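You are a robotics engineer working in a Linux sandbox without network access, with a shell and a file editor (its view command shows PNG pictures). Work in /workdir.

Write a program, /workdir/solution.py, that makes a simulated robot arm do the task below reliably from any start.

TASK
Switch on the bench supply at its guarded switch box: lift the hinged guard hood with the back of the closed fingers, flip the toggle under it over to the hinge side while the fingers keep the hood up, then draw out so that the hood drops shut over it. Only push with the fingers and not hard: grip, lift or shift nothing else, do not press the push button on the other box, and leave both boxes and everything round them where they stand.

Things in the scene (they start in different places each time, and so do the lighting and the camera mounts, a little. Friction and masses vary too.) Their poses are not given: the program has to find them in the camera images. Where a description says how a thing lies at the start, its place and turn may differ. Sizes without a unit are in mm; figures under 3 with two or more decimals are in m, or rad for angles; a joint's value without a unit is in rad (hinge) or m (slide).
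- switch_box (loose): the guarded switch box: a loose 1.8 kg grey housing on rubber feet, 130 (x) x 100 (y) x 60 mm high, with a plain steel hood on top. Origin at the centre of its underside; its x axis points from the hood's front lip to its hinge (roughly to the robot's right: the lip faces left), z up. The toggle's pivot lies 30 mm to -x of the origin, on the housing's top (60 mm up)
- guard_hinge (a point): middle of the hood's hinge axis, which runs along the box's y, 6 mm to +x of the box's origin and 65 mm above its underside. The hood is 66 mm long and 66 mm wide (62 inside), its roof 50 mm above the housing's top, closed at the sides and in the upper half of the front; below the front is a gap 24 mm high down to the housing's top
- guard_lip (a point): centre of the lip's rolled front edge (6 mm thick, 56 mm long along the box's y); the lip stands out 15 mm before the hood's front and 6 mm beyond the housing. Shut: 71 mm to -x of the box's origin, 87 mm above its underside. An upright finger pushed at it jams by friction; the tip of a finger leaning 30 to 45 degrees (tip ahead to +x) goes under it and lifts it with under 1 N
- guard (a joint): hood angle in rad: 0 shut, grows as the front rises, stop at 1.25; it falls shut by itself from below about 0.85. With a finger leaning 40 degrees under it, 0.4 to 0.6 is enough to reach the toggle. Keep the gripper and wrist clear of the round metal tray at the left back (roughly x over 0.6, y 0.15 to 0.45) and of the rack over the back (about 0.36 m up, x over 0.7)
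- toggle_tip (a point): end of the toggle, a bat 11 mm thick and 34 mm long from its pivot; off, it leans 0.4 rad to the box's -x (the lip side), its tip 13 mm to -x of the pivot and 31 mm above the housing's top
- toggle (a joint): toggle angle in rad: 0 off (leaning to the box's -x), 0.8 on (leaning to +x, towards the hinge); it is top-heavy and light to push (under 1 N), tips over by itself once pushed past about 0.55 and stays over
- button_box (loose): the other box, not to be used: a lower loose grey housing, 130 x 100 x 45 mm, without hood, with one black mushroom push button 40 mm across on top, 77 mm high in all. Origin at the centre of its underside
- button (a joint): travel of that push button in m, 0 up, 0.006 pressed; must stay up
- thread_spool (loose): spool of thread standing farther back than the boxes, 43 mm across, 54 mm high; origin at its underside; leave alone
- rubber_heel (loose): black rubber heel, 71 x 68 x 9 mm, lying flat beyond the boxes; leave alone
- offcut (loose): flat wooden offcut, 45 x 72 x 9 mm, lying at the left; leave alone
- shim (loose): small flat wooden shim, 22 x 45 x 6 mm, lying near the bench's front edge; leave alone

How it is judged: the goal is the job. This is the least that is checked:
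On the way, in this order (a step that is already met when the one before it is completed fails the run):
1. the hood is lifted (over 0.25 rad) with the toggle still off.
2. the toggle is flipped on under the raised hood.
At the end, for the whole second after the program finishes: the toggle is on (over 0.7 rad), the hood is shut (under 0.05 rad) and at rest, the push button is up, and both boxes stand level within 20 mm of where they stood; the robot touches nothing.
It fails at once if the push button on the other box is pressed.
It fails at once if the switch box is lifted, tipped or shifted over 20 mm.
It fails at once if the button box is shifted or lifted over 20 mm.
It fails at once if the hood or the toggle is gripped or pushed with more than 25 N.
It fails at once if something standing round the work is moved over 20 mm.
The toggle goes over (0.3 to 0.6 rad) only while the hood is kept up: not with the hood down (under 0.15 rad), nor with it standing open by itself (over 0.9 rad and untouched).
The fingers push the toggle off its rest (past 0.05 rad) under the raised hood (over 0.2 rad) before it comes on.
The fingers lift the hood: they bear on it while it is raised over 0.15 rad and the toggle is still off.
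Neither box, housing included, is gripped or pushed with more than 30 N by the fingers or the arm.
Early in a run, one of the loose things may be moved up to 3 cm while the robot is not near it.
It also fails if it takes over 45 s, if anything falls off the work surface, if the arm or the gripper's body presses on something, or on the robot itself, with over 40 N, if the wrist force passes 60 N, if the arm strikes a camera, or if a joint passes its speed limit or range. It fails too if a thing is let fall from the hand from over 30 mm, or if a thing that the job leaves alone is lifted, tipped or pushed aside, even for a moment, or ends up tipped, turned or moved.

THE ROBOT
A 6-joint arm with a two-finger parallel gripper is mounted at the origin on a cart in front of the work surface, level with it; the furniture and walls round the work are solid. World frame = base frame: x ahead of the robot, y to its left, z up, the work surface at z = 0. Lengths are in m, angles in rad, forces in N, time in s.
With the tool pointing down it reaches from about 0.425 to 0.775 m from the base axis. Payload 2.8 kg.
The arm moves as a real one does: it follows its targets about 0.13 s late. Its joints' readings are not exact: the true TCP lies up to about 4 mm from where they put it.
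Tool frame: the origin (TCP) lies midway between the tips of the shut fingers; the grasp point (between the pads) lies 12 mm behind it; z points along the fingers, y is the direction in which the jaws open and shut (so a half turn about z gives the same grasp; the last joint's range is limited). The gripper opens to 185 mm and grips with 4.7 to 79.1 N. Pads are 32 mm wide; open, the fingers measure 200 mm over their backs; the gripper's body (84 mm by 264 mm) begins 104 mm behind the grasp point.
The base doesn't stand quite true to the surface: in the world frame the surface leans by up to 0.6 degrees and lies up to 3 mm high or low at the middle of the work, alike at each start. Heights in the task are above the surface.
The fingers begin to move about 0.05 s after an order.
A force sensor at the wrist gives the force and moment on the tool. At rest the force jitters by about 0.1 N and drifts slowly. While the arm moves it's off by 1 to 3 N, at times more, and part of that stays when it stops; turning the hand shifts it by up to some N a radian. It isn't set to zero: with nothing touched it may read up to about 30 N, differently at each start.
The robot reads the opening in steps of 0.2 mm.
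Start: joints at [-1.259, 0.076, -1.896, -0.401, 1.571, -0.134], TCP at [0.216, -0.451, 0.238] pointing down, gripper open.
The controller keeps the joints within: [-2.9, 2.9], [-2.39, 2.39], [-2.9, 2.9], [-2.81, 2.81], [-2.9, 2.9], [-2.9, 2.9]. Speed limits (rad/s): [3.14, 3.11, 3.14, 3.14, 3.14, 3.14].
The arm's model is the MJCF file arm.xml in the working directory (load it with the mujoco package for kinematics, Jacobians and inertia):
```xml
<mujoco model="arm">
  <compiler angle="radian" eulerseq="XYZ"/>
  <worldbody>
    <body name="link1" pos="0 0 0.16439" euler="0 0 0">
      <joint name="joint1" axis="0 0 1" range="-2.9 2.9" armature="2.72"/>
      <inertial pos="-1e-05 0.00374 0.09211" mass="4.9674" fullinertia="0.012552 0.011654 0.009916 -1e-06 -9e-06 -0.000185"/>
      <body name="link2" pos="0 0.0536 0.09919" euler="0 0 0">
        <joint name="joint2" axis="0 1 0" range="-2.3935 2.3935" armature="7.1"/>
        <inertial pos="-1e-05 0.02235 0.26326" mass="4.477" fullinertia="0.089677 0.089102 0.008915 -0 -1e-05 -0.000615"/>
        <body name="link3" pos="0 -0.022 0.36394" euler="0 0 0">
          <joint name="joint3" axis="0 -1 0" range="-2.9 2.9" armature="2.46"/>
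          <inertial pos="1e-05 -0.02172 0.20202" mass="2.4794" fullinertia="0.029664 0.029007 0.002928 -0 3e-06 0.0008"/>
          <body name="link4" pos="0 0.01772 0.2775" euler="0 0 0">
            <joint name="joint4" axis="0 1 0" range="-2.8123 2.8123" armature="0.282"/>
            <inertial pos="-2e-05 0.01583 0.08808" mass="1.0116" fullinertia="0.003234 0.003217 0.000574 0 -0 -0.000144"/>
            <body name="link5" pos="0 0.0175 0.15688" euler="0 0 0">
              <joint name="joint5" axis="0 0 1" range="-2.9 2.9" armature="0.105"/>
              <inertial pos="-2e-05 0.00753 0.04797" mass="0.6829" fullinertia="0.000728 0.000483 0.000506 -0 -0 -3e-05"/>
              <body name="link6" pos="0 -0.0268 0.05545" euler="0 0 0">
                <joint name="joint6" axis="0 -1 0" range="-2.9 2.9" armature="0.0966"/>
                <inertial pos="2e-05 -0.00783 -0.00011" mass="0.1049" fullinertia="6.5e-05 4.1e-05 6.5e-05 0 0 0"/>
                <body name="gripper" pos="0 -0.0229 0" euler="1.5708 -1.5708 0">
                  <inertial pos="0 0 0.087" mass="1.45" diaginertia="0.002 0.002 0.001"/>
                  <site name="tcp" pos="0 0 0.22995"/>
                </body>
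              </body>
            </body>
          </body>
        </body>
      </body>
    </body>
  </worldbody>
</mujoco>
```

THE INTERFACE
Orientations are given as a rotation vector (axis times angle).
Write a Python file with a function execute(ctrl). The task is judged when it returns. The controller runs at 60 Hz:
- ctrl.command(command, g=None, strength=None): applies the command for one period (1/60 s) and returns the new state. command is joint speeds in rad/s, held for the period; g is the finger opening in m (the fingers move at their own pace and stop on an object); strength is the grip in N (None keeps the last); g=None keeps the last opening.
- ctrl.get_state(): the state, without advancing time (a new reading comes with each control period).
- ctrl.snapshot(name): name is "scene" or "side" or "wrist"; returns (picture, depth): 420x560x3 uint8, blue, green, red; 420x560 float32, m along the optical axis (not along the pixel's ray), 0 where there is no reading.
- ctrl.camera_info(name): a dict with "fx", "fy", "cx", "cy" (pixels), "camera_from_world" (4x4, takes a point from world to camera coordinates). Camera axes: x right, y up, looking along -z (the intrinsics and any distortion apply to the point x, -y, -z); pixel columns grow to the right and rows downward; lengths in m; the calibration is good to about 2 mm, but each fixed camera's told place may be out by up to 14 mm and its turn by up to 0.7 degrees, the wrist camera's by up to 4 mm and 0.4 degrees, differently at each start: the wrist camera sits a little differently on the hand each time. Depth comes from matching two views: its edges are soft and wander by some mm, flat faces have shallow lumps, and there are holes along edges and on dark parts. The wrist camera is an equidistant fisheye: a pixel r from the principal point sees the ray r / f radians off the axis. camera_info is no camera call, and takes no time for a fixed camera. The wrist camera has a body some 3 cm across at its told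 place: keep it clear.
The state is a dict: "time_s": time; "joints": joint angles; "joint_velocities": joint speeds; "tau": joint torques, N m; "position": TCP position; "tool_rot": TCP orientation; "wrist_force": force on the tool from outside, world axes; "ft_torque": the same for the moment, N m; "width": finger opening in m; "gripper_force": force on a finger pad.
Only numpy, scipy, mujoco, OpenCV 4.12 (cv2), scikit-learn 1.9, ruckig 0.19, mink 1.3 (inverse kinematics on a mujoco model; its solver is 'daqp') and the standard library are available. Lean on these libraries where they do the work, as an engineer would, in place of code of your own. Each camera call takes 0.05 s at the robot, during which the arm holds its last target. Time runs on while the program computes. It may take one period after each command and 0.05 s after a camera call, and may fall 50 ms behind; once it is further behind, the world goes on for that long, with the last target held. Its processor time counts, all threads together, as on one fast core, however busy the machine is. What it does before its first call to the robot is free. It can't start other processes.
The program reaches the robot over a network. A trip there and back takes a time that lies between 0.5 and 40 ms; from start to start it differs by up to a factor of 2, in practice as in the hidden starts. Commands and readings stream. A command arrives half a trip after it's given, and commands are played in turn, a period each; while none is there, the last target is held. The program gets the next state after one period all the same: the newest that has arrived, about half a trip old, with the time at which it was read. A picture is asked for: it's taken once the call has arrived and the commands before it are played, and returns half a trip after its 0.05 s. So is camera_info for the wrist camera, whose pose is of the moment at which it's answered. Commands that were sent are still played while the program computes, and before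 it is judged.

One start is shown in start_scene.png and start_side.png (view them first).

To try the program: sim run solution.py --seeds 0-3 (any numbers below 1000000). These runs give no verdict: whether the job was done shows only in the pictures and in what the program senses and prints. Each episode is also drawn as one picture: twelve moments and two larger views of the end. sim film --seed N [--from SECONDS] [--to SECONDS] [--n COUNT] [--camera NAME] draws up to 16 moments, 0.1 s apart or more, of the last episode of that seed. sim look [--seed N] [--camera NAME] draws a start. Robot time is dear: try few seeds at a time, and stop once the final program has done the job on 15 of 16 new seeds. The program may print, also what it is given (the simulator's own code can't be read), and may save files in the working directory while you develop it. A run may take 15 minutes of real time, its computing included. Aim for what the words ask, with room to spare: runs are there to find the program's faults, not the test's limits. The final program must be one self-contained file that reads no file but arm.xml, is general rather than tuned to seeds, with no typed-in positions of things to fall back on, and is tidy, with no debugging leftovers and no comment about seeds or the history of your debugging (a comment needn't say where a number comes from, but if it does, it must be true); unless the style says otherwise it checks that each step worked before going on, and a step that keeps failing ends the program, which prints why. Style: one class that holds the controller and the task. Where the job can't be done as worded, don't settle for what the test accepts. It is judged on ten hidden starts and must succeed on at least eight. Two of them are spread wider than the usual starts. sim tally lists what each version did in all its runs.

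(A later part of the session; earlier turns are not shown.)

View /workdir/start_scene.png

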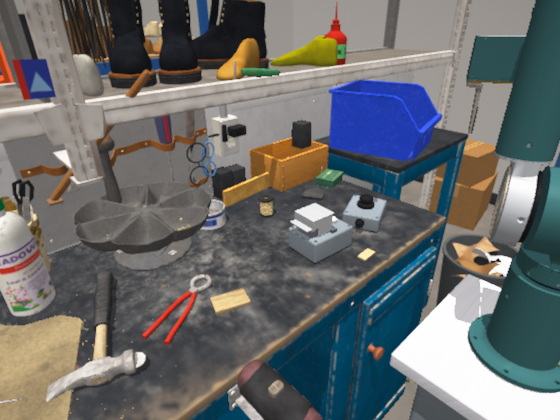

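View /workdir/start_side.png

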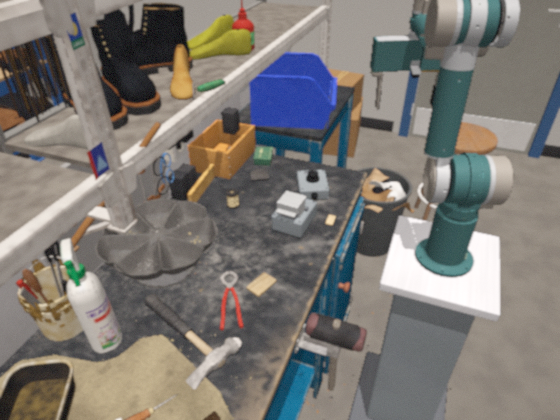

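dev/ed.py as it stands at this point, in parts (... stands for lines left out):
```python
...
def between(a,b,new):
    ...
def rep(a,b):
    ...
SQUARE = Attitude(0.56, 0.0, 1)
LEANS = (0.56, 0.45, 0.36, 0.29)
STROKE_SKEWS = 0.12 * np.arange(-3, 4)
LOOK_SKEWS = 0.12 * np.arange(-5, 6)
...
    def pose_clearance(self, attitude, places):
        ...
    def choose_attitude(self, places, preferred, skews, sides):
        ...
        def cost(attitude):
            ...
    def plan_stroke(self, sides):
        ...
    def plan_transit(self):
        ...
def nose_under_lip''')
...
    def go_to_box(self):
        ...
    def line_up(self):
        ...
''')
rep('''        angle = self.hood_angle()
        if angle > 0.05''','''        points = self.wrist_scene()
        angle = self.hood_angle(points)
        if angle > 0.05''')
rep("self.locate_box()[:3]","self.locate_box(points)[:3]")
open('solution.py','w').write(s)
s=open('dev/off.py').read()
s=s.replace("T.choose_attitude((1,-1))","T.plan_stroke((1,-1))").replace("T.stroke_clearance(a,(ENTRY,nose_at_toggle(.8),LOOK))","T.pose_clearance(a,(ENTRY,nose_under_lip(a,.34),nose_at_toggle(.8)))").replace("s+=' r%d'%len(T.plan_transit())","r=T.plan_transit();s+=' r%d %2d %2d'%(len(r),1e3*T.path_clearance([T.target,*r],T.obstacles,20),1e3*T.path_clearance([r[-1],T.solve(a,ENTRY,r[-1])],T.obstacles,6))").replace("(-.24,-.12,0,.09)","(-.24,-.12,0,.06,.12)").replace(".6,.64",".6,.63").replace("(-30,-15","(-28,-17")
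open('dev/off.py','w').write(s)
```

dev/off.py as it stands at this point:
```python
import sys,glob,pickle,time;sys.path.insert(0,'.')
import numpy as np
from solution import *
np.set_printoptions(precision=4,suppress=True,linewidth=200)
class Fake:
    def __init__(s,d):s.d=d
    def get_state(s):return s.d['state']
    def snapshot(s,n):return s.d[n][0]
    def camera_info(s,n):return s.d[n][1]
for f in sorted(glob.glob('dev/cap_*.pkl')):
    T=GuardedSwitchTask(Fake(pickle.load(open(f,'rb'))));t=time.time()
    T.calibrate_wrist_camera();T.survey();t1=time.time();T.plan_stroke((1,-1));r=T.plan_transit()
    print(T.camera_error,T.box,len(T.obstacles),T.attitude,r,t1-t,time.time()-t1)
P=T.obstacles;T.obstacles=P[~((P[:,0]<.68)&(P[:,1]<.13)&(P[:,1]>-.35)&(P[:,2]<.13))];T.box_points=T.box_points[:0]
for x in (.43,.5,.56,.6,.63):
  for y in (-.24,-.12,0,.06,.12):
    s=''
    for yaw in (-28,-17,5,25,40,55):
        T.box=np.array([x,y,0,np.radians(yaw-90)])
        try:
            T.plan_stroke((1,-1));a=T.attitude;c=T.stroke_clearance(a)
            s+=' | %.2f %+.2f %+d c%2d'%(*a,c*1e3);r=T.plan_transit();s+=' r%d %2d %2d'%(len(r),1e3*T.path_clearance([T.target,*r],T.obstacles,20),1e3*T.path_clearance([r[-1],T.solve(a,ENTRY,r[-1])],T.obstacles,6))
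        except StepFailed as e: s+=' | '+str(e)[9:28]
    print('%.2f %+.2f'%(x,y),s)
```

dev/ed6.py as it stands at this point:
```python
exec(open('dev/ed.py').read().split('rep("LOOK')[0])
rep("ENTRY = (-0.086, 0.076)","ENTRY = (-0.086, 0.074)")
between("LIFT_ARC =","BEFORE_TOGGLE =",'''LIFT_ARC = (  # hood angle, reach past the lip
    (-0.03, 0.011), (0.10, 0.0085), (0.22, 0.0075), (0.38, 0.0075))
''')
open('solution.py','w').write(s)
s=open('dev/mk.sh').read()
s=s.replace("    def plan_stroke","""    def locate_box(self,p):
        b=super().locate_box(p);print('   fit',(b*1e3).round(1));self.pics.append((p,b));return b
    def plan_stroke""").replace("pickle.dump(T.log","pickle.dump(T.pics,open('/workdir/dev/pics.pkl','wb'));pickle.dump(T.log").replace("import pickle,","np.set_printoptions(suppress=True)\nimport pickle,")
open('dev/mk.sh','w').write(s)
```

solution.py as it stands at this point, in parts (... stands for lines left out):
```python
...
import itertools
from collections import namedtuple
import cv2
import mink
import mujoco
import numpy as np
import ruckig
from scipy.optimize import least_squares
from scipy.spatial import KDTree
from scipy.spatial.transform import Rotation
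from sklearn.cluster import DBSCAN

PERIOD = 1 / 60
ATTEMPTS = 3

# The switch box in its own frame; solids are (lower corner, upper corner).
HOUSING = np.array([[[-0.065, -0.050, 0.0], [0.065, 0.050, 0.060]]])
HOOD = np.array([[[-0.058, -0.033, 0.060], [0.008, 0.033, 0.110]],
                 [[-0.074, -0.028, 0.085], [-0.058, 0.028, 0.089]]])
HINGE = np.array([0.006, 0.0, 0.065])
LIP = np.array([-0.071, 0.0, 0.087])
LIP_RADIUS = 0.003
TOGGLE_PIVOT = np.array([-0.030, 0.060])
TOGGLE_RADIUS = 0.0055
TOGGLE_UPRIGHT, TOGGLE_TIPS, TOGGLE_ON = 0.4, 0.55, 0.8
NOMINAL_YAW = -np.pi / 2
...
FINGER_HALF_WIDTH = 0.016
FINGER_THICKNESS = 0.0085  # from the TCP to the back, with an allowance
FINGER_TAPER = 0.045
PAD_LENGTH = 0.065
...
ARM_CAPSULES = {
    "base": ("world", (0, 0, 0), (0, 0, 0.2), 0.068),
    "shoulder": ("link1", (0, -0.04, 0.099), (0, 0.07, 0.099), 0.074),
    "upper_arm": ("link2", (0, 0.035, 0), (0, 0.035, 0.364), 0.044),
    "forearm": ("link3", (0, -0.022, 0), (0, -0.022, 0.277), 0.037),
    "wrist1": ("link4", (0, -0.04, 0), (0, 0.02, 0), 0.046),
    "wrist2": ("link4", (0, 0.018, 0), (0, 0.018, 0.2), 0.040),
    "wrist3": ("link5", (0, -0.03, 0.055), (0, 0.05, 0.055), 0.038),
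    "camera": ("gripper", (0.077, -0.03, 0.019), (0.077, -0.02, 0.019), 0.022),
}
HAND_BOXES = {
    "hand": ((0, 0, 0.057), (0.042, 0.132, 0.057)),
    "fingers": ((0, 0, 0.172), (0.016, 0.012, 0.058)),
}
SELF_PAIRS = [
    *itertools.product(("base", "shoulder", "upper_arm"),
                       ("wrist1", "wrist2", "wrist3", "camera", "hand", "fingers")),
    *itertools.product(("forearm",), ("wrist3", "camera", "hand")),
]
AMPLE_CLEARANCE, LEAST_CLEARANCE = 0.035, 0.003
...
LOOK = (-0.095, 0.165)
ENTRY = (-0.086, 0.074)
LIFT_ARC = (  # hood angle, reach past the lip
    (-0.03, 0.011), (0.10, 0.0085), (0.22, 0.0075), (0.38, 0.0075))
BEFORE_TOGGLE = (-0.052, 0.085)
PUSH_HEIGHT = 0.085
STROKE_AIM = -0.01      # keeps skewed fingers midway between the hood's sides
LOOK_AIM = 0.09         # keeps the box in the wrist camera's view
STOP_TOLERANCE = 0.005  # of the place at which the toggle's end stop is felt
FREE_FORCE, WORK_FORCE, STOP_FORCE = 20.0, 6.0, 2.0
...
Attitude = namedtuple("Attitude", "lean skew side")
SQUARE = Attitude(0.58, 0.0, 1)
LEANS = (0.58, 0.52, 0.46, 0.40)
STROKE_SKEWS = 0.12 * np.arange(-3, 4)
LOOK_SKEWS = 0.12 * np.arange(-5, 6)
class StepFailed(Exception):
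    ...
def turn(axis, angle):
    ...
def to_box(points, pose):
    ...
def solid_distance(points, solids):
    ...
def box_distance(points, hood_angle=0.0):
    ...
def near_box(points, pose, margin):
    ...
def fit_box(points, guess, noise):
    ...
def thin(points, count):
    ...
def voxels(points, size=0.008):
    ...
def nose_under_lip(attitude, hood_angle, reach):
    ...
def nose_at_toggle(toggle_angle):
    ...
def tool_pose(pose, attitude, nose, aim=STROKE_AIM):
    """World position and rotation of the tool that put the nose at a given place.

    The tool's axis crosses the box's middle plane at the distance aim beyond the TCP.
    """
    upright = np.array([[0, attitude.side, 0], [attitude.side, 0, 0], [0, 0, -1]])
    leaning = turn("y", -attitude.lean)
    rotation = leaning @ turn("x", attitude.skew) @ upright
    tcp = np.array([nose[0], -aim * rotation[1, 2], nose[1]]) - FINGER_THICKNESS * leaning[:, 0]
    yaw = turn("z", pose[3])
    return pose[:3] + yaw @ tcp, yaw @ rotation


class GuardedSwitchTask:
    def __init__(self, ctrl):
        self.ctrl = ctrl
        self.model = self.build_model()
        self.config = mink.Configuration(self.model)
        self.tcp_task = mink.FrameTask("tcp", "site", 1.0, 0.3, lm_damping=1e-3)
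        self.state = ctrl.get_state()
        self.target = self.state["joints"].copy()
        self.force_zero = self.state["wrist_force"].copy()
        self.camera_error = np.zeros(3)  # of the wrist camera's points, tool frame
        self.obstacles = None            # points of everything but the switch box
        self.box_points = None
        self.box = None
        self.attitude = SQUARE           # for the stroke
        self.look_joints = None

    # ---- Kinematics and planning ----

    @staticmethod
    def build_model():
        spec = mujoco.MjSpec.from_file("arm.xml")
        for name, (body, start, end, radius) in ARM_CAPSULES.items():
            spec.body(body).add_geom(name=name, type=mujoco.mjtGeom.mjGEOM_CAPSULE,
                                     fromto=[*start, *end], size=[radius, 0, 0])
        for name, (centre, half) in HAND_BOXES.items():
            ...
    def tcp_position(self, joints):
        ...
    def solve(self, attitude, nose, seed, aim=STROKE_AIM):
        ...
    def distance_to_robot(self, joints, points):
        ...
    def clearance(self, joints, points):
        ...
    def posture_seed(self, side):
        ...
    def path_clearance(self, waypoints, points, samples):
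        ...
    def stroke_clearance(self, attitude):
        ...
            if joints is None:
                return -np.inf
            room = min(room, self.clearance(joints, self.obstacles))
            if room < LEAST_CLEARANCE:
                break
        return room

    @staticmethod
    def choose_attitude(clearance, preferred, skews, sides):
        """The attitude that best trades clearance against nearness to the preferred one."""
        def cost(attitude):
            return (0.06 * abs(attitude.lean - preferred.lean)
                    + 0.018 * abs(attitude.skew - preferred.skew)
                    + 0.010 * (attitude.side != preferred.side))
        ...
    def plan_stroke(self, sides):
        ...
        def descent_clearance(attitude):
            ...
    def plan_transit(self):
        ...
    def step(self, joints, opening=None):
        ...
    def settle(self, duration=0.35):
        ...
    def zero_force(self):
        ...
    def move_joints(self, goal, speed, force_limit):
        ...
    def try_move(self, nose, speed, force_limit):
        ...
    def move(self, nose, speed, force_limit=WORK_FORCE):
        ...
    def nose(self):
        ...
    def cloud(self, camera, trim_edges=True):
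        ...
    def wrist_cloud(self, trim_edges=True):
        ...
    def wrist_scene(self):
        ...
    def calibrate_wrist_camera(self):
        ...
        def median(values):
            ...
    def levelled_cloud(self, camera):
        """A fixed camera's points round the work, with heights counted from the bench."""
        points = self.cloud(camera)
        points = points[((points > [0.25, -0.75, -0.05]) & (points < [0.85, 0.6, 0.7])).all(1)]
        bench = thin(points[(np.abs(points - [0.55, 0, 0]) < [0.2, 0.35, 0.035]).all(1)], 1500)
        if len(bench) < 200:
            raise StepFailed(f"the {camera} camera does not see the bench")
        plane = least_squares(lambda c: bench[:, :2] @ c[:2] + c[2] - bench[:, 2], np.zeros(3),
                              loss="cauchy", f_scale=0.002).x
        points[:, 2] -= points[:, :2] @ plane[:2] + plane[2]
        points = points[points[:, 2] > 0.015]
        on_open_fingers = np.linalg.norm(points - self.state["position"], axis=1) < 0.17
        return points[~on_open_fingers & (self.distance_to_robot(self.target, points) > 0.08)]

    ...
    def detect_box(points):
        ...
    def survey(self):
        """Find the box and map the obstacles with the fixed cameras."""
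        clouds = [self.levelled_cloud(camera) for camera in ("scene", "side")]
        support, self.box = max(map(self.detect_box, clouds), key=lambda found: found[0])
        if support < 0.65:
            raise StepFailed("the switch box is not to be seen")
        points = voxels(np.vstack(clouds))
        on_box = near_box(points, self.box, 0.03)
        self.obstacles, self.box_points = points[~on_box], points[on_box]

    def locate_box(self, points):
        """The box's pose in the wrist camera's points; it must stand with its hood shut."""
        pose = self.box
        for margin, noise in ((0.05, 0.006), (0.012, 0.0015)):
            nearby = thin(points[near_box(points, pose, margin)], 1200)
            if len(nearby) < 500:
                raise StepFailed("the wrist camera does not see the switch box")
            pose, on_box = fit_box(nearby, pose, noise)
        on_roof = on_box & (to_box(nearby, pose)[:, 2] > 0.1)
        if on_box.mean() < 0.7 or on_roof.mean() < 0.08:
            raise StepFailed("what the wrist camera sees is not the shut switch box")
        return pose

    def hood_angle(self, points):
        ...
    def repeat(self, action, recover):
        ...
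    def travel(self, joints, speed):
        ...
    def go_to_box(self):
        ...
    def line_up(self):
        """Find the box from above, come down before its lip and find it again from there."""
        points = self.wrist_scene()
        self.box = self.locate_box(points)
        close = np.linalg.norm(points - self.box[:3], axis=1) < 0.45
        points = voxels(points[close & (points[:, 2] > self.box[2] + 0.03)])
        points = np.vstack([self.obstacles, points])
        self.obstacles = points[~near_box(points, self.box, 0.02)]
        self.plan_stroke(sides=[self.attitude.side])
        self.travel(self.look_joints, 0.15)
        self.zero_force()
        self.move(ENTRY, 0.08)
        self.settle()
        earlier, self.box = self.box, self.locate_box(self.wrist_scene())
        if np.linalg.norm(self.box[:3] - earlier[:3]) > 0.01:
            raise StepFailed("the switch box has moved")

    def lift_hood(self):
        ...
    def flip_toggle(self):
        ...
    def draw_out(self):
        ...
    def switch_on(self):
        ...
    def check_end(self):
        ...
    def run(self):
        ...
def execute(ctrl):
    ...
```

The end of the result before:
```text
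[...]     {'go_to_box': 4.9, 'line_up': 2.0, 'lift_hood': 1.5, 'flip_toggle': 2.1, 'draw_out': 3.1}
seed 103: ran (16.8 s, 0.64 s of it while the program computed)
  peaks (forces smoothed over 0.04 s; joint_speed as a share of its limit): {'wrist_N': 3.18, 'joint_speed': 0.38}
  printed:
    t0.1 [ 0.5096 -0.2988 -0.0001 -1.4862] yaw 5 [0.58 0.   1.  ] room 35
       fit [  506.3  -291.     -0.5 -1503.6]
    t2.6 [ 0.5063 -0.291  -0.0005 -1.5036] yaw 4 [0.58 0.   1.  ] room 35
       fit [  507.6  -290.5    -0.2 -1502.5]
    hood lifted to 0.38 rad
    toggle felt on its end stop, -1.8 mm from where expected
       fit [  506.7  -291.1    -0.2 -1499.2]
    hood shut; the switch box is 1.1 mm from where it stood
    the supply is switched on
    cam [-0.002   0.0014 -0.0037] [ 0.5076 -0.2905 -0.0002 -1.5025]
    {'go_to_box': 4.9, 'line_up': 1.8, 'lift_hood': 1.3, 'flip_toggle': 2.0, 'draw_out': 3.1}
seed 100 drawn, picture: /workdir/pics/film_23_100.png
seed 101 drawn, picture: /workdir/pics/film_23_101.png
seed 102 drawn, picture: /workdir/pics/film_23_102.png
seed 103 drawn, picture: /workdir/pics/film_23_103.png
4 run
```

```bash
cd /workdir; cat > dev/ed8.py <<'E'
exec(open('dev/ed.py').read().split('rep("LOOK')[0])
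rep("ATTEMPTS = 3\n",'ATTEMPTS = 3\nFIXED_CAMERAS = ("scene", "side")\n')
between("        points = points[points[:, 2] > 0.015]","    @staticmethod\n    def detect_box",'''        return points[points[:, 2] > 0.015]

''')
between('''        clouds = [self.levelled_cloud''','    def locate_box','''        clouds = [self.levelled_cloud(camera) for camera in FIXED_CAMERAS]
        found = [self.detect_box(points) for points in clouds]
        support, best = max(found, key=lambda finding: finding[0])
        if support < 0.65:
            raise StepFailed("the switch box is not to be seen")
        # The cameras' told places are out, so their clouds are made to agree at the box.
        agreeing = [(points, pose) for points, (support, pose) in zip(clouds, found)
                    if support >= 0.65 and np.linalg.norm(pose[:2] - best[:2]) < 0.05]
        self.box = np.mean([pose for _, pose in agreeing], axis=0)
        for points, pose in agreeing:
            points[:, :2] += self.box[:2] - pose[:2]
        points = voxels(np.vstack(clouds))
        on_open_fingers = np.linalg.norm(points - self.state["position"], axis=1) < 0.17
        points = points[~on_open_fingers & (self.distance_to_robot(self.target, points) > 0.08)]
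        on_box = near_box(points, self.box, 0.04)
        self.obstacles, self.box_points = points[~on_box], points[on_box]

    def update_obstacles(self, wrist_points):
        """Add what the wrist camera sees, and the low things, which may have been moved."""
        close = wrist_points[(np.linalg.norm(wrist_points - self.box[:3], axis=1) < 0.45)
                             & (wrist_points[:, 2] > self.box[2] + 0.03)]
        low = np.vstack([self.levelled_cloud(camera) for camera in FIXED_CAMERAS])
        low = low[(low[:, 2] < 0.085) & ~near_box(low, self.box, 0.05)]
        points = np.vstack([self.obstacles, voxels(np.vstack([close, low]))])
        self.obstacles = points[~near_box(points, self.box, 0.02)]

''')
between("        close = np.linalg.norm(points - self.box","        self.plan_stroke(sides=[self","        self.update_obstacles(points)\n")
open('solution.py','w').write(s)
E
python3 dev/ed8.py; cat > dev/off5.py <<'E'
exec(open('dev/off.py').read().split("P=T.obstacles")[0])
p,b=pickle.load(open('dev/pics.pkl','rb'))[0];bad=0;E=[]
for r in (.03,.05):
  for a in np.arange(0,6.28,.4):
    for dy in (-.15,.15):
        T.box=b+[r*np.cos(a),r*np.sin(a),.003,dy]
        try:E.append(abs(T.locate_box(p)-b))
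        except StepFailed as e:bad+=1;print(r,a,dy,e)
print(bad,np.max(E,0))
E
OMP_NUM_THREADS=1 python3 dev/off5.py; cat solution.py
```

```text
[-0.     -0.0006 -0.0052] [ 0.4464 -0.1795  0.0002 -1.0997] 12110 Attitude(lean=0.58, skew=np.float64(-0.24), side=1) [array([ 0.0418,  0.1566, -2.4358, -1.0284,  0.9484, -0.3595])] 0.8595855236053467 0.15544986724853516
[-0.0024  0.0003 -0.0049] [ 0.521  -0.03   -0.0007 -1.6656] 12500 Attitude(lean=0.58, skew=np.float64(0.36), side=1) [array([ 0.3586,  0.3749, -2.3049, -1.2259,  0.9079,  0.3047])] 0.8783872127532959 0.250232458114624
[-0.0019 -0.0032 -0.0039] [ 0.5586 -0.1447  0.     -0.9933] 13538 Attitude(lean=0.58, skew=np.float64(0.0), side=1) [array([ 0.0057,  0.4383, -2.4668, -1.6749,  1.0918, -0.6557])] 0.6438281536102295 0.11092925071716309
[-0.0034  0.0001 -0.002 ] [ 0.6027  0.0742 -0.0008 -1.1803] 12499 Attitude(lean=0.58, skew=np.float64(0.12), side=1) [array([ 0.4395,  0.4703, -2.0152, -1.0261,  0.9893, -0.0202])] 0.5619661808013916 0.1361675262451172
[-0.0035  0.0008 -0.0023] [ 0.5964  0.0167 -0.001  -1.8665] 11849 Attitude(lean=0.4, skew=np.float64(0.0), side=1) [array([ 0.3264,  0.5094, -1.8545, -0.8786,  1.0455,  0.5253])] 0.5337328910827637 1.1000711917877197
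[-0.     -0.0043 -0.0056] [ 0.4533  0.0158 -0.0008 -1.8913] 12596 Attitude(lean=0.58, skew=np.float64(0.36), side=1) [array([ 0.4847,  0.2666, -2.1224, -0.6591,  0.9155,  0.7508])] 0.8937098979949951 0.20303893089294434
[ 0.0007 -0.001  -0.0057] [ 0.4616  0.1162 -0.0007 -0.8357] 12185 Attitude(lean=0.58, skew=np.float64(0.0), side=1) [array([ 0.6519,  0.1781, -2.4358, -1.0975,  0.9931, -0.0993])] 0.7816612720489502 0.10979294776916504
0 [0.027  0.0168 0.0002 1.573 ]
"""Switch on the guarded switch box with the shut fingers.

The fixed cameras find the box and the obstacles, and the wrist camera refines
the box's pose. The leaning fingers lift the hood's lip on their back, push the
toggle over until its end stop is felt, and draw out, letting the hood shut.

Units are m, rad, N and s. A box pose is (x, y, z, yaw). The "nose" is the
leading upper edge of the shut fingertips; its places are (x, z) in the box frame.
"""
import itertools
from collections import namedtuple

import cv2
import mink
import mujoco
import numpy as np
import ruckig
from scipy.optimize import least_squares
from scipy.spatial import KDTree
from scipy.spatial.transform import Rotation
from sklearn.cluster import DBSCAN

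PERIOD = 1 / 60
ATTEMPTS = 3
FIXED_CAMERAS = ("scene", "side")

# The switch box in its own frame; solids are (lower corner, upper corner).
HOUSING = np.array([[[-0.065, -0.050, 0.0], [0.065, 0.050, 0.060]]])
HOOD = np.array([[[-0.058, -0.033, 0.060], [0.008, 0.033, 0.110]],
                 [[-0.074, -0.028, 0.085], [-0.058, 0.028, 0.089]]])
HINGE = np.array([0.006, 0.0, 0.065])
LIP = np.array([-0.071, 0.0, 0.087])
LIP_RADIUS = 0.003
TOGGLE_PIVOT = np.array([-0.030, 0.060])
TOGGLE_RADIUS = 0.0055
TOGGLE_UPRIGHT, TOGGLE_TIPS, TOGGLE_ON = 0.4, 0.55, 0.8
NOMINAL_YAW = -np.pi / 2

# The fingers; the pad's length and the taper were measured with the wrist camera.
FINGER_HALF_WIDTH = 0.016
FINGER_THICKNESS = 0.0085  # from the TCP to the back, with an allowance
FINGER_TAPER = 0.045
PAD_LENGTH = 0.065

# Envelope of the robot: capsules (body, end, end, radius) and boxes (centre, half size).
ARM_CAPSULES = {
    "base": ("world", (0, 0, 0), (0, 0, 0.2), 0.068),
    "shoulder": ("link1", (0, -0.04, 0.099), (0, 0.07, 0.099), 0.074),
    "upper_arm": ("link2", (0, 0.035, 0), (0, 0.035, 0.364), 0.044),
    "forearm": ("link3", (0, -0.022, 0), (0, -0.022, 0.277), 0.037),
    "wrist1": ("link4", (0, -0.04, 0), (0, 0.02, 0), 0.046),
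    "wrist2": ("link4", (0, 0.018, 0), (0, 0.018, 0.2), 0.040),
    "wrist3": ("link5", (0, -0.03, 0.055), (0, 0.05, 0.055), 0.038),
    "camera": ("gripper", (0.077, -0.03, 0.019), (0.077, -0.02, 0.019), 0.022),
}
HAND_BOXES = {
    "hand": ((0, 0, 0.057), (0.042, 0.132, 0.057)),
    "fingers": ((0, 0, 0.172), (0.016, 0.012, 0.058)),
}
SELF_PAIRS = [
    *itertools.product(("base", "shoulder", "upper_arm"),
                       ("wrist1", "wrist2", "wrist3", "camera", "hand", "fingers")),
    *itertools.product(("forearm",), ("wrist3", "camera", "hand")),
]
AMPLE_CLEARANCE, LEAST_CLEARANCE = 0.035, 0.003

# The stroke. While the hood is low, a lip that slides up the fingers locks by friction,
# so the fingers start just below it and carry it along its arc, reaching less far past it
# as it rises.
LOOK = (-0.095, 0.165)
ENTRY = (-0.086, 0.074)
LIFT_ARC = (  # hood angle, reach past the lip
    (-0.03, 0.011), (0.10, 0.0085), (0.22, 0.0075), (0.38, 0.0075))
BEFORE_TOGGLE = (-0.052, 0.085)
PUSH_HEIGHT = 0.085
STROKE_AIM = -0.01      # keeps skewed fingers midway between the hood's sides
LOOK_AIM = 0.09         # keeps the box in the wrist camera's view
STOP_TOLERANCE = 0.005  # of the place at which the toggle's end stop is felt
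FREE_FORCE, WORK_FORCE, STOP_FORCE = 20.0, 6.0, 2.0

# lean: tip ahead along the box's x; skew: tip aside along the box's y;
# side: 1 with the wrist as at the start, -1 with it turned over.
Attitude = namedtuple("Attitude", "lean skew side")
SQUARE = Attitude(0.58, 0.0, 1)
LEANS = (0.58, 0.52, 0.46, 0.40)
STROKE_SKEWS = 0.12 * np.arange(-3, 4)
LOOK_SKEWS = 0.12 * np.arange(-5, 6)


class StepFailed(Exception):
    """A step did not have its intended result."""


def turn(axis, angle):
    return Rotation.from_euler(axis, angle).as_matrix()


def to_box(points, pose):
    return (points - pose[:3]) @ turn("z", pose[3])


def solid_distance(points, solids):
    """Signed distance from each point to a union of axis-aligned boxes."""
    over = np.abs(points[:, None] - solids.mean(1)) - np.ptp(solids, axis=1) / 2
    return (np.linalg.norm(np.maximum(over, 0), axis=2) + np.minimum(over.max(2), 0)).min(1)


def box_distance(points, hood_angle=0.0):
    """Signed distance from points in the box frame to the switch box."""
    in_hood = (points - HINGE) @ turn("y", hood_angle) + HINGE
    return np.minimum(solid_distance(points, HOUSING), solid_distance(in_hood, HOOD))


def near_box(points, pose, margin):
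    """Mask of the points off the bench that lie within margin of the shut box."""
    local = to_box(points, pose)
    mask = (np.abs(local) < 0.11 + margin).all(1) & (local[:, 2] > 0.012)
    mask[mask] = box_distance(local[mask]) < margin
    return mask


def fit_box(points, guess, noise):
    """Fit the shut box to points; returns its pose and the mask of points on it."""
    fit = least_squares(lambda pose: box_distance(to_box(points, pose)), guess, loss="cauchy",
                        f_scale=noise, x_scale=[1, 1, 1, 15], max_nfev=30)
    return fit.x, np.abs(fit.fun) < 1.5 * noise


def thin(points, count):
    return points[::max(1, len(points) // count)]


def voxels(points, size=0.008):
    """The mean point of each grid cell that holds more than one, without stray cells."""
    cells = np.round(points / size).astype(int) @ [1, 1 << 10, 1 << 20]
    _, cell_of, counts = np.unique(cells, return_inverse=True, return_counts=True)
    sums = np.column_stack([np.bincount(cell_of, axis) for axis in points.T])
    means = (sums / counts[:, None])[counts > 1]
    return means[KDTree(means).query_ball_point(means, 2.5 * size, return_length=True) > 3]


def nose_under_lip(attitude, hood_angle, reach):
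    """Where the nose is when the fingers' back carries the lip at this hood angle."""
    lip = (HINGE + turn("y", hood_angle) @ (LIP - HINGE))[[0, 2]]
    sin, cos = np.sin(attitude.lean - FINGER_TAPER), np.cos(attitude.lean - FINGER_TAPER)
    return lip - LIP_RADIUS * np.array([cos, sin]) + reach * np.array([sin, -cos])


def nose_at_toggle(toggle_angle):
    """Where the nose touches the toggle at this toggle angle."""
    tilt = toggle_angle - TOGGLE_UPRIGHT
    x = (PUSH_HEIGHT - TOGGLE_PIVOT[1]) * np.tan(tilt) - TOGGLE_RADIUS / np.cos(tilt)
    return np.array([TOGGLE_PIVOT[0] + x, PUSH_HEIGHT])


def tool_pose(pose, attitude, nose, aim=STROKE_AIM):
    """World position and rotation of the tool that put the nose at a given place.

    The tool's axis crosses the box's middle plane at the distance aim beyond the TCP.
    """
    upright = np.array([[0, attitude.side, 0], [attitude.side, 0, 0], [0, 0, -1]])
    leaning = turn("y", -attitude.lean)
    rotation = leaning @ turn("x", attitude.skew) @ upright
    tcp = np.array([nose[0], -aim * rotation[1, 2], nose[1]]) - FINGER_THICKNESS * leaning[:, 0]
    yaw = turn("z", pose[3])
    return pose[:3] + yaw @ tcp, yaw @ rotation


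class GuardedSwitchTask:
    def __init__(self, ctrl):
        self.ctrl = ctrl
        self.model = self.build_model()
        self.config = mink.Configuration(self.model)
        self.tcp_task = mink.FrameTask("tcp", "site", 1.0, 0.3, lm_damping=1e-3)
        self.state = ctrl.get_state()
        self.target = self.state["joints"].copy()
        self.force_zero = self.state["wrist_force"].copy()
        self.camera_error = np.zeros(3)  # of the wrist camera's points, tool frame
        self.obstacles = None            # points of everything but the switch box
        self.box_points = None
        self.box = None
        self.attitude = SQUARE           # for the stroke
        self.look_joints = None

    # ---- Kinematics and planning ----

    @staticmethod
    def build_model():
        spec = mujoco.MjSpec.from_file("arm.xml")
        for name, (body, start, end, radius) in ARM_CAPSULES.items():
            spec.body(body).add_geom(name=name, type=mujoco.mjtGeom.mjGEOM_CAPSULE,
                                     fromto=[*start, *end], size=[radius, 0, 0])
        for name, (centre, half) in HAND_BOXES.items():
            spec.body("gripper").add_geom(name=name, type=mujoco.mjtGeom.mjGEOM_BOX,
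                                          pos=centre, size=half)
        return spec.compile()

    def tcp_position(self, joints):
        self.config.update(joints)
        return self.config.data.site("tcp").xpos.copy()

    def solve(self, attitude, nose, seed, aim=STROKE_AIM):
        """Joints near seed that put the nose at a given place, or None."""
        position, rotation = tool_pose(self.box, attitude, nose, aim)
        self.tcp_task.set_target(
            mink.SE3.from_rotation_and_translation(mink.SO3.from_matrix(rotation), position))
        self.config.update(seed)
        for _ in range(30):
            if np.abs(self.tcp_task.compute_error(self.config)).max() < 5e-5:
                return self.config.q.copy()
            step = mink.solve_ik(self.config, [self.tcp_task], 1.0, "daqp", damping=1e-6)
            self.config.integrate_inplace(step / max(1.0, np.abs(step).max() / 0.4), 1.0)
        return None

    def distance_to_robot(self, joints, points):
        """Distance from each point to the envelope of the forearm, wrist and hand."""
        self.config.update(joints)
        nearest = np.full(len(points), np.inf)
        for name in ("forearm", "wrist1", "wrist2", "wrist3", "camera", "hand", "fingers"):
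            geom, size = self.config.data.geom(name), self.model.geom(name).size
            half, radius = (size, 0) if name in HAND_BOXES else ([0, 0, size[1]], size[0])
            over = np.maximum(np.abs((points - geom.xpos) @ geom.xmat.reshape(3, 3)) - half, 0)
            nearest = np.minimum(nearest, np.sqrt(np.einsum("ij,ij->i", over, over)) - radius)
        return nearest

    def clearance(self, joints, points):
        """Least room between the robot and the points, itself or its joint limits."""
        room = self.distance_to_robot(joints, points).min()
        for first, second in SELF_PAIRS:
            room = min(room, mujoco.mj_geomDistance(
                self.model, self.config.data, self.model.geom(first).id,
                self.model.geom(second).id, AMPLE_CLEARANCE, None))
        to_limit = (self.model.jnt_range[:, 1] - np.abs(joints)).min()
        return min(room, 0.2 * (to_limit - 0.03))

    def posture_seed(self, side):
        """Elbow-up joints with the tool down over the box and the wrist on the given side."""
        bearing = np.arctan2(self.box[1], self.box[0])
        if side > 0:
            return np.array([bearing, 0.4, -2.0, -0.8, np.pi / 2, 0.0])
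        return np.array([bearing, 0.6, -1.4, 2.5, -np.pi / 2, 0.0])

    def path_clearance(self, waypoints, points, samples):
        return min(self.clearance(joints, points)
                   for start, end in zip(waypoints, waypoints[1:])
                   for joints in np.linspace(start, end, samples))

    def stroke_clearance(self, attitude):
        joints, room = self.posture_seed(attitude.side), AMPLE_CLEARANCE
        for nose in (ENTRY, nose_under_lip(attitude, *LIFT_ARC[-1]), BEFORE_TOGGLE,
                     nose_at_toggle(TOGGLE_ON)):
            joints = self.solve(attitude, nose, joints)
            if joints is None:
                return -np.inf
            room = min(room, self.clearance(joints, self.obstacles))
            if room < LEAST_CLEARANCE:
                break
        return room

    @staticmethod
    def choose_attitude(clearance, preferred, skews, sides):
        """The attitude that best trades clearance against nearness to the preferred one."""
        def cost(attitude):
            return (0.06 * abs(attitude.lean - preferred.lean)
                    + 0.018 * abs(attitude.skew - preferred.skew)
                    + 0.010 * (attitude.side != preferred.side))

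        best, best_score = None, -np.inf
        options = itertools.starmap(Attitude, itertools.product(LEANS, skews, sides))
        for attitude in sorted(options, key=cost):
            if AMPLE_CLEARANCE - cost(attitude) <= best_score:
                break
            room = clearance(attitude)
            if room < LEAST_CLEARANCE:
                continue
            score = np.sqrt(room * AMPLE_CLEARANCE) - cost(attitude)
            if score > best_score:
                best, best_score = attitude, score
        if best is None:
            raise StepFailed("there is no room for the hand at the hood")
        return best

    def plan_stroke(self, sides):
        """Choose the hand's attitude for the stroke, and a pose above it to look from."""
        self.attitude = self.choose_attitude(self.stroke_clearance, SQUARE, STROKE_SKEWS, sides)
        entry = self.solve(self.attitude, ENTRY, self.posture_seed(self.attitude.side))

        def descent_clearance(attitude):
            look = self.solve(attitude, LOOK, entry, LOOK_AIM)
            if look is None:
                return -np.inf
            return self.path_clearance([look, entry], self.obstacles, 5)

        look = self.choose_attitude(descent_clearance, self.attitude, LOOK_SKEWS,
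                                    [self.attitude.side])
        self.look_joints = self.solve(look, LOOK, entry, LOOK_AIM)

    def plan_transit(self):
        """Joint waypoints to the look pose: direct, or with the arm drawn back on the way."""
        goal, points = self.look_joints, np.vstack([self.obstacles, self.box_points])
        routes = [[goal]] + [[goal + [0, -back, -fold, 0, 0, 0], goal]
                             for back, fold in ((0.15, 0.1), (0.3, 0.2), (0.3, 0.0), (0.5, 0.2))]
        best, best_room = None, LEAST_CLEARANCE
        for route in routes:
            room = self.path_clearance([self.target, *route], points, 20)
            if room > best_room:
                best, best_room = route, room + 0.003
            if best_room > 0.9 * AMPLE_CLEARANCE:
                break
        if best is None:
            raise StepFailed("there is no free way to the switch box")
        return best

    # ---- Motion ----

    def step(self, joints, opening=None):
        self.state = self.ctrl.command((joints - self.target) / PERIOD, opening)
        self.target = joints

    def settle(self, duration=0.35):
        for _ in range(round(duration / PERIOD)):
            self.step(self.target)

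    def zero_force(self):
        readings = []
        for _ in range(6):
            self.step(self.target)
            readings.append(self.state["wrist_force"])
        self.force_zero = np.mean(readings, axis=0)

    def move_joints(self, goal, speed, force_limit):
        """Move on a joint-space line at a given TCP speed; False if a force stopped it."""
        start = self.target
        length = max(np.linalg.norm(self.tcp_position(goal) - self.tcp_position(start)), 1e-4)
        sweep = max(np.abs(goal - start).max(), 1e-4)
        request, profile = ruckig.InputParameter(1), ruckig.Trajectory(1)
        request.current_position, request.target_position = [0.0], [1.0]
        request.max_velocity = [min(speed / length, 1.2 / sweep)]
        request.max_acceleration = [min(0.8 / length, 2.0 / sweep)]
        request.max_jerk = [8 * request.max_acceleration[0]]
        ruckig.Ruckig(1).calculate(request, profile)
        for time in np.arange(PERIOD, profile.duration + PERIOD, PERIOD):
            self.step(start + profile.at_time(min(time, profile.duration))[0][0] * (goal - start))
            if np.linalg.norm(self.state["wrist_force"] - self.force_zero) > force_limit:
                return False
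        return True

    def try_move(self, nose, speed, force_limit):
        goal = self.solve(self.attitude, nose, self.target)
        if goal is None:
            raise StepFailed("the stroke is out of reach")
        return self.move_joints(goal, speed, force_limit)

    def move(self, nose, speed, force_limit=WORK_FORCE):
        if not self.try_move(nose, speed, force_limit):
            raise StepFailed(f"the hand met resistance with its nose at {self.nose().round(3)}")

    def nose(self):
        """The nose's present place, by the joint readings."""
        origin, _ = tool_pose(self.box, self.attitude, (0.0, 0.0))
        return ((self.state["position"] - origin) @ turn("z", self.box[3]))[[0, 2]]

    # ---- Perception ----

    def cloud(self, camera, trim_edges=True):
        """World points seen by a camera, by default without those smeared across edges."""
        _, depth = self.ctrl.snapshot(camera)
        info = self.ctrl.camera_info(camera)
        valid = depth > 0
        if trim_edges:
            kernel = np.ones((3, 3), np.uint8)
            spread = cv2.dilate(depth, kernel) - cv2.erode(np.where(valid, depth, 99), kernel)
            valid &= spread < 0.03 * depth
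        rows, columns = np.nonzero(valid)
        x, y = (columns - info["cx"]) / info["fx"], (info["cy"] - rows) / info["fy"]
        if camera == "wrist":
            angle = np.maximum(np.hypot(x, y), 1e-9)
            x, y = x * np.tan(angle) / angle, y * np.tan(angle) / angle
        points = np.column_stack([x, y, -np.ones_like(x)]) * depth[valid][:, None]
        transform = info["camera_from_world"]
        return (points - transform[:3, 3]) @ transform[:3, :3]

    def wrist_cloud(self, trim_edges=True):
        """The wrist camera's points in the tool frame, corrected for its mounting."""
        points = self.cloud("wrist", trim_edges)
        self.state = self.ctrl.get_state()
        rotation = Rotation.from_rotvec(self.state["tool_rot"]).as_matrix()
        return (points - self.state["position"]) @ rotation - self.camera_error

    def wrist_scene(self):
        """World points seen by the wrist camera, without the hand and its shut fingers."""
        points = self.wrist_cloud()
        fingers = (np.abs(points[:, :2]) < [0.021, 0.015]).all(1) & (points[:, 2] < 0.006)
        points = points[~fingers & (points[:, 2] > -0.1)]
        return Rotation.from_rotvec(self.state["tool_rot"]).apply(points) + self.state["position"]

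    def calibrate_wrist_camera(self):
        """Find the camera's mounting error from the faces of the open fingers."""
        def median(values):
            if len(values) < 30:
                raise StepFailed("the wrist camera does not see the finger pads")
            return np.median(values)

        x, y, z = np.vstack([self.wrist_cloud(trim_edges=False) for _ in range(2)]).T
        along_pad = (z > 0.008 - PAD_LENGTH) & (z < -0.012)
        errors = []
        for sign in (-1, 1):
            outward = sign * y - self.state["width"] / 2
            face = median(outward[along_pad & (np.abs(outward) < 0.007) & (np.abs(x) < 0.009)])
            outward -= face
            side = median(x[along_pad & (np.abs(outward - 0.0045) < 0.0025)
                            & (np.abs(x - FINGER_HALF_WIDTH) < 0.008)]) - FINGER_HALF_WIDTH
            heel = median(z[(np.abs(outward - 0.0015) < 0.0007) & (np.abs(x - side) < 0.011)
                            & (np.abs(z + PAD_LENGTH) < 0.012)]) + PAD_LENGTH
            errors.append([side, sign * face, heel])
        self.camera_error += np.mean(errors, axis=0)

    def levelled_cloud(self, camera):
        """A fixed camera's points round the work, with heights counted from the bench."""
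        points = self.cloud(camera)
        points = points[((points > [0.25, -0.75, -0.05]) & (points < [0.85, 0.6, 0.7])).all(1)]
        bench = thin(points[(np.abs(points - [0.55, 0, 0]) < [0.2, 0.35, 0.035]).all(1)], 1500)
        if len(bench) < 200:
            raise StepFailed(f"the {camera} camera does not see the bench")
        plane = least_squares(lambda c: bench[:, :2] @ c[:2] + c[2] - bench[:, 2], np.zeros(3),
                              loss="cauchy", f_scale=0.002).x
        points[:, 2] -= points[:, :2] @ plane[:2] + plane[2]
        return points[points[:, 2] > 0.015]

    @staticmethod
    def detect_box(points):
        """Best fit of the box to the hood-sized clusters at roof height, as (support, pose)."""
        best = (0, None)
        high = points[(np.abs(points - [0.55, 0, 0.125]) < [0.25, 0.4, 0.03]).all(1)]
        labels = DBSCAN(0.012, min_samples=5).fit_predict(high) if len(high) else np.array([-1])
        for label in range(labels.max() + 1):
            roof = high[labels == label]
            if len(roof) < 40 or np.ptp(roof[:, :2], axis=0).max() > 0.13:
                continue
            centre = roof[:, :2].mean(0)
            nearby = thin(points[(np.linalg.norm(points[:, :2] - centre, axis=1) < 0.1)
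                                 & (points[:, 2] < 0.14)], 400)
            for yaw in NOMINAL_YAW + np.array([-0.6, 0.0, 0.6]):
                origin = centre - HOOD[0, :, 0].mean() * np.array([np.cos(yaw), np.sin(yaw)])
                pose, on_box = fit_box(nearby, np.r_[origin, 0, yaw], 0.003)
                if on_box.mean() > best[0] and abs(pose[2]) < 0.008:
                    best = (on_box.mean(), pose)
        return best

    def survey(self):
        """Find the box and map the obstacles with the fixed cameras."""
        clouds = [self.levelled_cloud(camera) for camera in FIXED_CAMERAS]
        found = [self.detect_box(points) for points in clouds]
        support, best = max(found, key=lambda finding: finding[0])
        if support < 0.65:
            raise StepFailed("the switch box is not to be seen")
        # The cameras' told places are out, so their clouds are made to agree at the box.
        agreeing = [(points, pose) for points, (support, pose) in zip(clouds, found)
                    if support >= 0.65 and np.linalg.norm(pose[:2] - best[:2]) < 0.05]
        self.box = np.mean([pose for _, pose in agreeing], axis=0)
        for points, pose in agreeing:
            points[:, :2] += self.box[:2] - pose[:2]
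        points = voxels(np.vstack(clouds))
        on_open_fingers = np.linalg.norm(points - self.state["position"], axis=1) < 0.17
        points = points[~on_open_fingers & (self.distance_to_robot(self.target, points) > 0.08)]
        on_box = near_box(points, self.box, 0.04)
        self.obstacles, self.box_points = points[~on_box], points[on_box]

    def update_obstacles(self, wrist_points):
        """Add what the wrist camera sees, and the low things, which may have been moved."""
        close = wrist_points[(np.linalg.norm(wrist_points - self.box[:3], axis=1) < 0.45)
                             & (wrist_points[:, 2] > self.box[2] + 0.03)]
        low = np.vstack([self.levelled_cloud(camera) for camera in FIXED_CAMERAS])
        low = low[(low[:, 2] < 0.085) & ~near_box(low, self.box, 0.05)]
        points = np.vstack([self.obstacles, voxels(np.vstack([close, low]))])
        self.obstacles = points[~near_box(points, self.box, 0.02)]

    def locate_box(self, points):
        """The box's pose in the wrist camera's points; it must stand with its hood shut."""
        pose = self.box
        for margin, noise in ((0.05, 0.006), (0.012, 0.0015)):
            nearby = thin(points[near_box(points, pose, margin)], 1200)
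            if len(nearby) < 500:
                raise StepFailed("the wrist camera does not see the switch box")
            pose, on_box = fit_box(nearby, pose, noise)
        on_roof = on_box & (to_box(nearby, pose)[:, 2] > 0.1)
        if on_box.mean() < 0.7 or on_roof.mean() < 0.08:
            raise StepFailed("what the wrist camera sees is not the shut switch box")
        return pose

    def hood_angle(self, points):
        local = to_box(points, self.box)
        local = thin(local[(np.abs(local - [-0.02, 0, 0.12]) < [0.06, 0.04, 0.05]).all(1)], 800)
        if len(local) < 200:
            raise StepFailed("the wrist camera does not see the hood")
        angles = np.arange(0, 1.26, 0.02)
        misfit = [np.minimum(np.abs(box_distance(local, angle)), 0.004).sum() for angle in angles]
        return angles[np.argmin(misfit)]

    # ---- The task ----

    def repeat(self, action, recover):
        """Do a step, recovering and trying again if it fails."""
        for attempt in range(1, ATTEMPTS + 1):
            try:
                return action()
            except StepFailed as reason:
                print(f"{action.__name__}, attempt {attempt}: {reason}")
                recover()
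        raise StepFailed(f"{action.__name__} failed {ATTEMPTS} times")

    def travel(self, joints, speed):
        if not self.move_joints(joints, speed, FREE_FORCE):
            raise StepFailed("the hand met something on its way")

    def go_to_box(self):
        self.plan_stroke(sides=(1, -1))
        route = self.plan_transit()
        self.step(self.target, opening=0.0)
        for joints in route:
            self.travel(joints, 0.45)
        self.settle()
        if self.state["width"] > 0.003:
            raise StepFailed("the fingers did not shut")

    def line_up(self):
        """Find the box from above, come down before its lip and find it again from there."""
        points = self.wrist_scene()
        self.box = self.locate_box(points)
        self.update_obstacles(points)
        self.plan_stroke(sides=[self.attitude.side])
        self.travel(self.look_joints, 0.15)
        self.zero_force()
        self.move(ENTRY, 0.08)
        self.settle()
        earlier, self.box = self.box, self.locate_box(self.wrist_scene())
        if np.linalg.norm(self.box[:3] - earlier[:3]) > 0.01:
            raise StepFailed("the switch box has moved")

    def lift_hood(self):
        self.zero_force()
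        self.move(ENTRY, 0.03)
        for hood_angle, reach in LIFT_ARC:
            self.move(nose_under_lip(self.attitude, hood_angle, reach), 0.025)
        self.settle()
        angle = self.hood_angle(self.wrist_scene())
        if angle < 0.25:
            raise StepFailed(f"the hood rose to only {angle:.2f} rad")
        print(f"hood lifted to {angle:.2f} rad")

    def flip_toggle(self):
        """Push the toggle over, then creep on to feel it lying against its end stop."""
        stop = nose_at_toggle(TOGGLE_ON)
        self.move(BEFORE_TOGGLE, 0.03)
        self.move(nose_at_toggle(TOGGLE_TIPS), 0.02)
        self.settle(0.25)
        self.zero_force()
        if self.try_move(stop + [STOP_TOLERANCE, 0], 0.004, STOP_FORCE):
            raise StepFailed("the toggle's end stop was not felt")
        miss = self.nose()[0] - stop[0]
        if abs(miss) > STOP_TOLERANCE:
            raise StepFailed(f"the fingers were stopped {-1000 * miss:.0f} mm short")
        print(f"toggle felt on its end stop, {1000 * miss:+.1f} mm from where expected")

    def draw_out(self):
        """Back out from wherever the stroke has got to, letting the hood down."""
        x, z = self.nose()
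        if x > ENTRY[0] + 0.006 and z < HOOD[0, 1, 2]:
            self.move((ENTRY[0], z), 0.04, FREE_FORCE)
        self.travel(self.look_joints, 0.1)
        self.settle()

    def switch_on(self):
        self.line_up()
        self.lift_hood()
        self.flip_toggle()

    def check_end(self):
        points = self.wrist_scene()
        angle = self.hood_angle(points)
        if angle > 0.05:
            raise StepFailed(f"the hood stands open at {angle:.2f} rad")
        shift = np.linalg.norm(self.locate_box(points)[:3] - self.box[:3])
        print(f"hood shut; the switch box is {1000 * shift:.1f} mm from where it stood")

    def run(self):
        try:
            self.repeat(self.calibrate_wrist_camera, self.settle)
            self.repeat(self.survey, self.settle)
            self.go_to_box()
            self.repeat(self.switch_on, self.draw_out)
            self.draw_out()
            self.repeat(self.check_end, self.settle)
        except StepFailed as reason:
            print(f"stopped: {reason}")
        else:
            print("the supply is switched on")


def execute(ctrl):
    GuardedSwitchTask(ctrl).run()
```

```bash
cd /workdir; cat > dev/ed9.py <<'E'
exec(open('dev/ed.py').read().split('rep("LOOK')[0])
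between("        pose = self.box\n","            raise StepFailed(\"what the wrist",'''        def sample(pose, margin, count):
            nearby = points[near_box(points, pose, margin)]
            if len(nearby) < 500:
                raise StepFailed("the wrist camera does not see the switch box")
            return thin(nearby, count)

        nearby = sample(self.box, 0.06, 400)
        fits = [fit_box(nearby, self.box + [dx, dy, 0, 0], 0.004)
                for dx, dy in ((0, 0), (0.03, 0), (-0.03, 0), (0, 0.03), (0, -0.03))]
        pose, _ = max(fits, key=lambda fit: fit[1].sum())
        nearby = sample(pose, 0.012, 1200)
        pose, on_box = fit_box(nearby, pose, 0.0015)
        on_roof = on_box & (to_box(nearby, pose)[:, 2] > 0.1)
        if on_box.mean() < 0.7 or on_roof.mean() < 0.08 or abs(pose[3] - self.box[3]) > 0.6:
''')
rep('''                if on_box.mean() > best[0] and abs(pose[2]) < 0.008:
''','''                plausible = abs(pose[2]) < 0.008 and abs(pose[3] - NOMINAL_YAW) < 1.3
                if plausible and on_box.mean() > best[0]:
''')
rep('''        print(f"hood shut;''','''        if shift > 0.01:
            raise StepFailed(f"the switch box has shifted by {1000 * shift:.0f} mm")
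        print(f"hood shut;''')
rep('''    def travel(self, joints, speed):
        if not self.move_joints(joints, speed, FREE_FORCE):
            raise StepFailed("the hand met something on its way")

''','')
rep('''    def try_move(''','''    def travel(self, joints, speed):
        if not self.move_joints(joints, speed, FREE_FORCE):
            raise StepFailed("the hand met something on its way")

    def try_move(''')
rep("BEFORE_TOGGLE = (-0.052, 0.085)\nPUSH_HEIGHT = 0.085\n","PUSH_HEIGHT = 0.085\nBEFORE_TOGGLE = (-0.052, PUSH_HEIGHT)\n")
open('solution.py','w').write(s)
E
python3 dev/ed9.py; OMP_NUM_THREADS=1 python3 dev/off5.py | tail -4; sim run solution.py --seeds 200-203
```

```text
[-0.0035  0.0008 -0.0023] [ 0.5964  0.0167 -0.001  -1.8665] 11849 Attitude(lean=0.4, skew=np.float64(0.0), side=1) [array([ 0.3264,  0.5094, -1.8545, -0.8786,  1.0455,  0.5253])] 0.5781528949737549 1.108595609664917
[-0.     -0.0043 -0.0056] [ 0.4533  0.0158 -0.0008 -1.8913] 12596 Attitude(lean=0.58, skew=np.float64(0.36), side=1) [array([ 0.4847,  0.2666, -2.1224, -0.6591,  0.9155,  0.7508])] 0.7907161712646484 0.17358994483947754
[ 0.0007 -0.001  -0.0057] [ 0.4616  0.1162 -0.0007 -0.8357] 12185 Attitude(lean=0.58, skew=np.float64(0.0), side=1) [array([ 0.6519,  0.1781, -2.4358, -1.0975,  0.9931, -0.0993])] 0.602891206741333 0.1042022705078125
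0 [0.     0.     0.     0.0001]
seed 200: ran (18.02 s, 0.87 s of it while the program computed)
  peaks (forces smoothed over 0.04 s; joint_speed as a share of its limit): {'wrist_N': 2.94, 'joint_speed': 0.38}
  printed:
    hood lifted to 0.38 rad
    toggle felt on its end stop, -1.6 mm from where expected
    hood shut; the switch box is 1.2 mm from where it stood
    the supply is switched on
seed 201: ran (17.79 s, 0.74 s of it while the program computed)
  peaks (forces smoothed over 0.04 s; joint_speed as a share of its limit): {'wrist_N': 3.46, 'joint_speed': 0.37}
  printed:
    hood lifted to 0.38 rad
    toggle felt on its end stop, -1.7 mm from where expected
    hood shut; the switch box is 1.2 mm from where it stood
    the supply is switched on
seed 202: ran (19.69 s, 2.12 s of it while the program computed)
  peaks (forces smoothed over 0.04 s; joint_speed as a share of its limit): {'wrist_N': 3.22, 'joint_speed': 0.33}
  printed:
    hood lifted to 0.38 rad
    toggle felt on its end stop, -1.1 mm from where expected
    hood shut; the switch box is 2.8 mm from where it stood
    the supply is switched on
seed 203: ran (17.96 s, 0.82 s of it while the program computed)
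  peaks (forces smoothed over 0.04 s; joint_speed as a share of its limit): {'wrist_N': 3.69, 'joint_speed': 0.38}
  printed:
    hood lifted to 0.38 rad
    toggle felt on its end stop, -1.6 mm from where expected
    hood shut; the switch box is 1.1 mm from where it stood
    the supply is switched on
seed 200 drawn, picture: /workdir/pics/film_27_200.png
seed 201 drawn, picture: /workdir/pics/film_27_201.png
seed 202 drawn, picture: /workdir/pics/film_27_202.png
seed 203 drawn, picture: /workdir/pics/film_27_203.png
4 run
```

```bash
cd /workdir; sim film --seed 201 --from 8.8 --to 14.6 --n 4 --camera wrist; sim film --seed 201 --from 8.8 --to 14.6 --n 4 --camera scene;  sim film --seed 201 --camera x; sim run solution.py --seeds 204-209
```

```text
picture: /workdir/pics/part_2_201.png
picture: /workdir/pics/part_3_201.png
seed 204: ran (18.14 s, 0.84 s of it while the program computed)
  peaks (forces smoothed over 0.04 s; joint_speed as a share of its limit): {'wrist_N': 3.06, 'joint_speed': 0.38}
  printed:
    hood lifted to 0.38 rad
    toggle felt on its end stop, -1.4 mm from where expected
    hood shut; the switch box is 1.0 mm from where it stood
    the supply is switched on
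seed 205: ran (18.32 s, 1.19 s of it while the program computed)
  peaks (forces smoothed over 0.04 s; joint_speed as a share of its limit): {'wrist_N': 2.76, 'joint_speed': 0.34}
  printed:
    hood lifted to 0.38 rad
    toggle felt on its end stop, -3.3 mm from where expected
    hood shut; the switch box is 4.2 mm from where it stood
    the supply is switched on
seed 206: ran (17.77 s, 0.88 s of it while the program computed)
  peaks (forces smoothed over 0.04 s; joint_speed as a share of its limit): {'wrist_N': 3.04, 'joint_speed': 0.38}
  printed:
    hood lifted to 0.36 rad
    toggle felt on its end stop, -2.2 mm from where expected
    hood shut; the switch box is 1.1 mm from where it stood
    the supply is switched on
seed 207: ran (17.82 s, 0.7 s of it while the program computed)
  peaks (forces smoothed over 0.04 s; joint_speed as a share of its limit): {'wrist_N': 3.27, 'joint_speed': 0.38}
  printed:
    hood lifted to 0.38 rad
    toggle felt on its end stop, -1.9 mm from where expected
    hood shut; the switch box is 0.5 mm from where it stood
    the supply is switched on
seed 208: ran (18.04 s, 0.8 s of it while the program computed)
  peaks (forces smoothed over 0.04 s; joint_speed as a share of its limit): {'wrist_N': 3.27, 'joint_speed': 0.38}
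  printed:
    hood lifted to 0.38 rad
    toggle felt on its end stop, -1.9 mm from where expected
    hood shut; the switch box is 0.8 mm from where it stood
    the supply is switched on
seed 209: ran (17.95 s, 0.94 s of it while the program computed)
  peaks (forces smoothed over 0.04 s; joint_speed as a share of its limit): {'wrist_N': 3.7, 'joint_speed': 0.38}
  printed:
    hood lifted to 0.38 rad
    toggle felt on its end stop, -1.5 mm from where expected
    hood shut; the switch box is 1.7 mm from where it stood
    the supply is switched on
seed 204 drawn, picture: /workdir/pics/film_33_204.png
seed 205 drawn, picture: /workdir/pics/film_33_205.png
seed 206 drawn, picture: /workdir/pics/film_33_206.png
seed 207 drawn, picture: /workdir/pics/film_33_207.png
seed 208 drawn, picture: /workdir/pics/film_33_208.png
seed 209 drawn, picture: /workdir/pics/film_33_209.png
6 run
refused: cameras: scene, side, wrist
```

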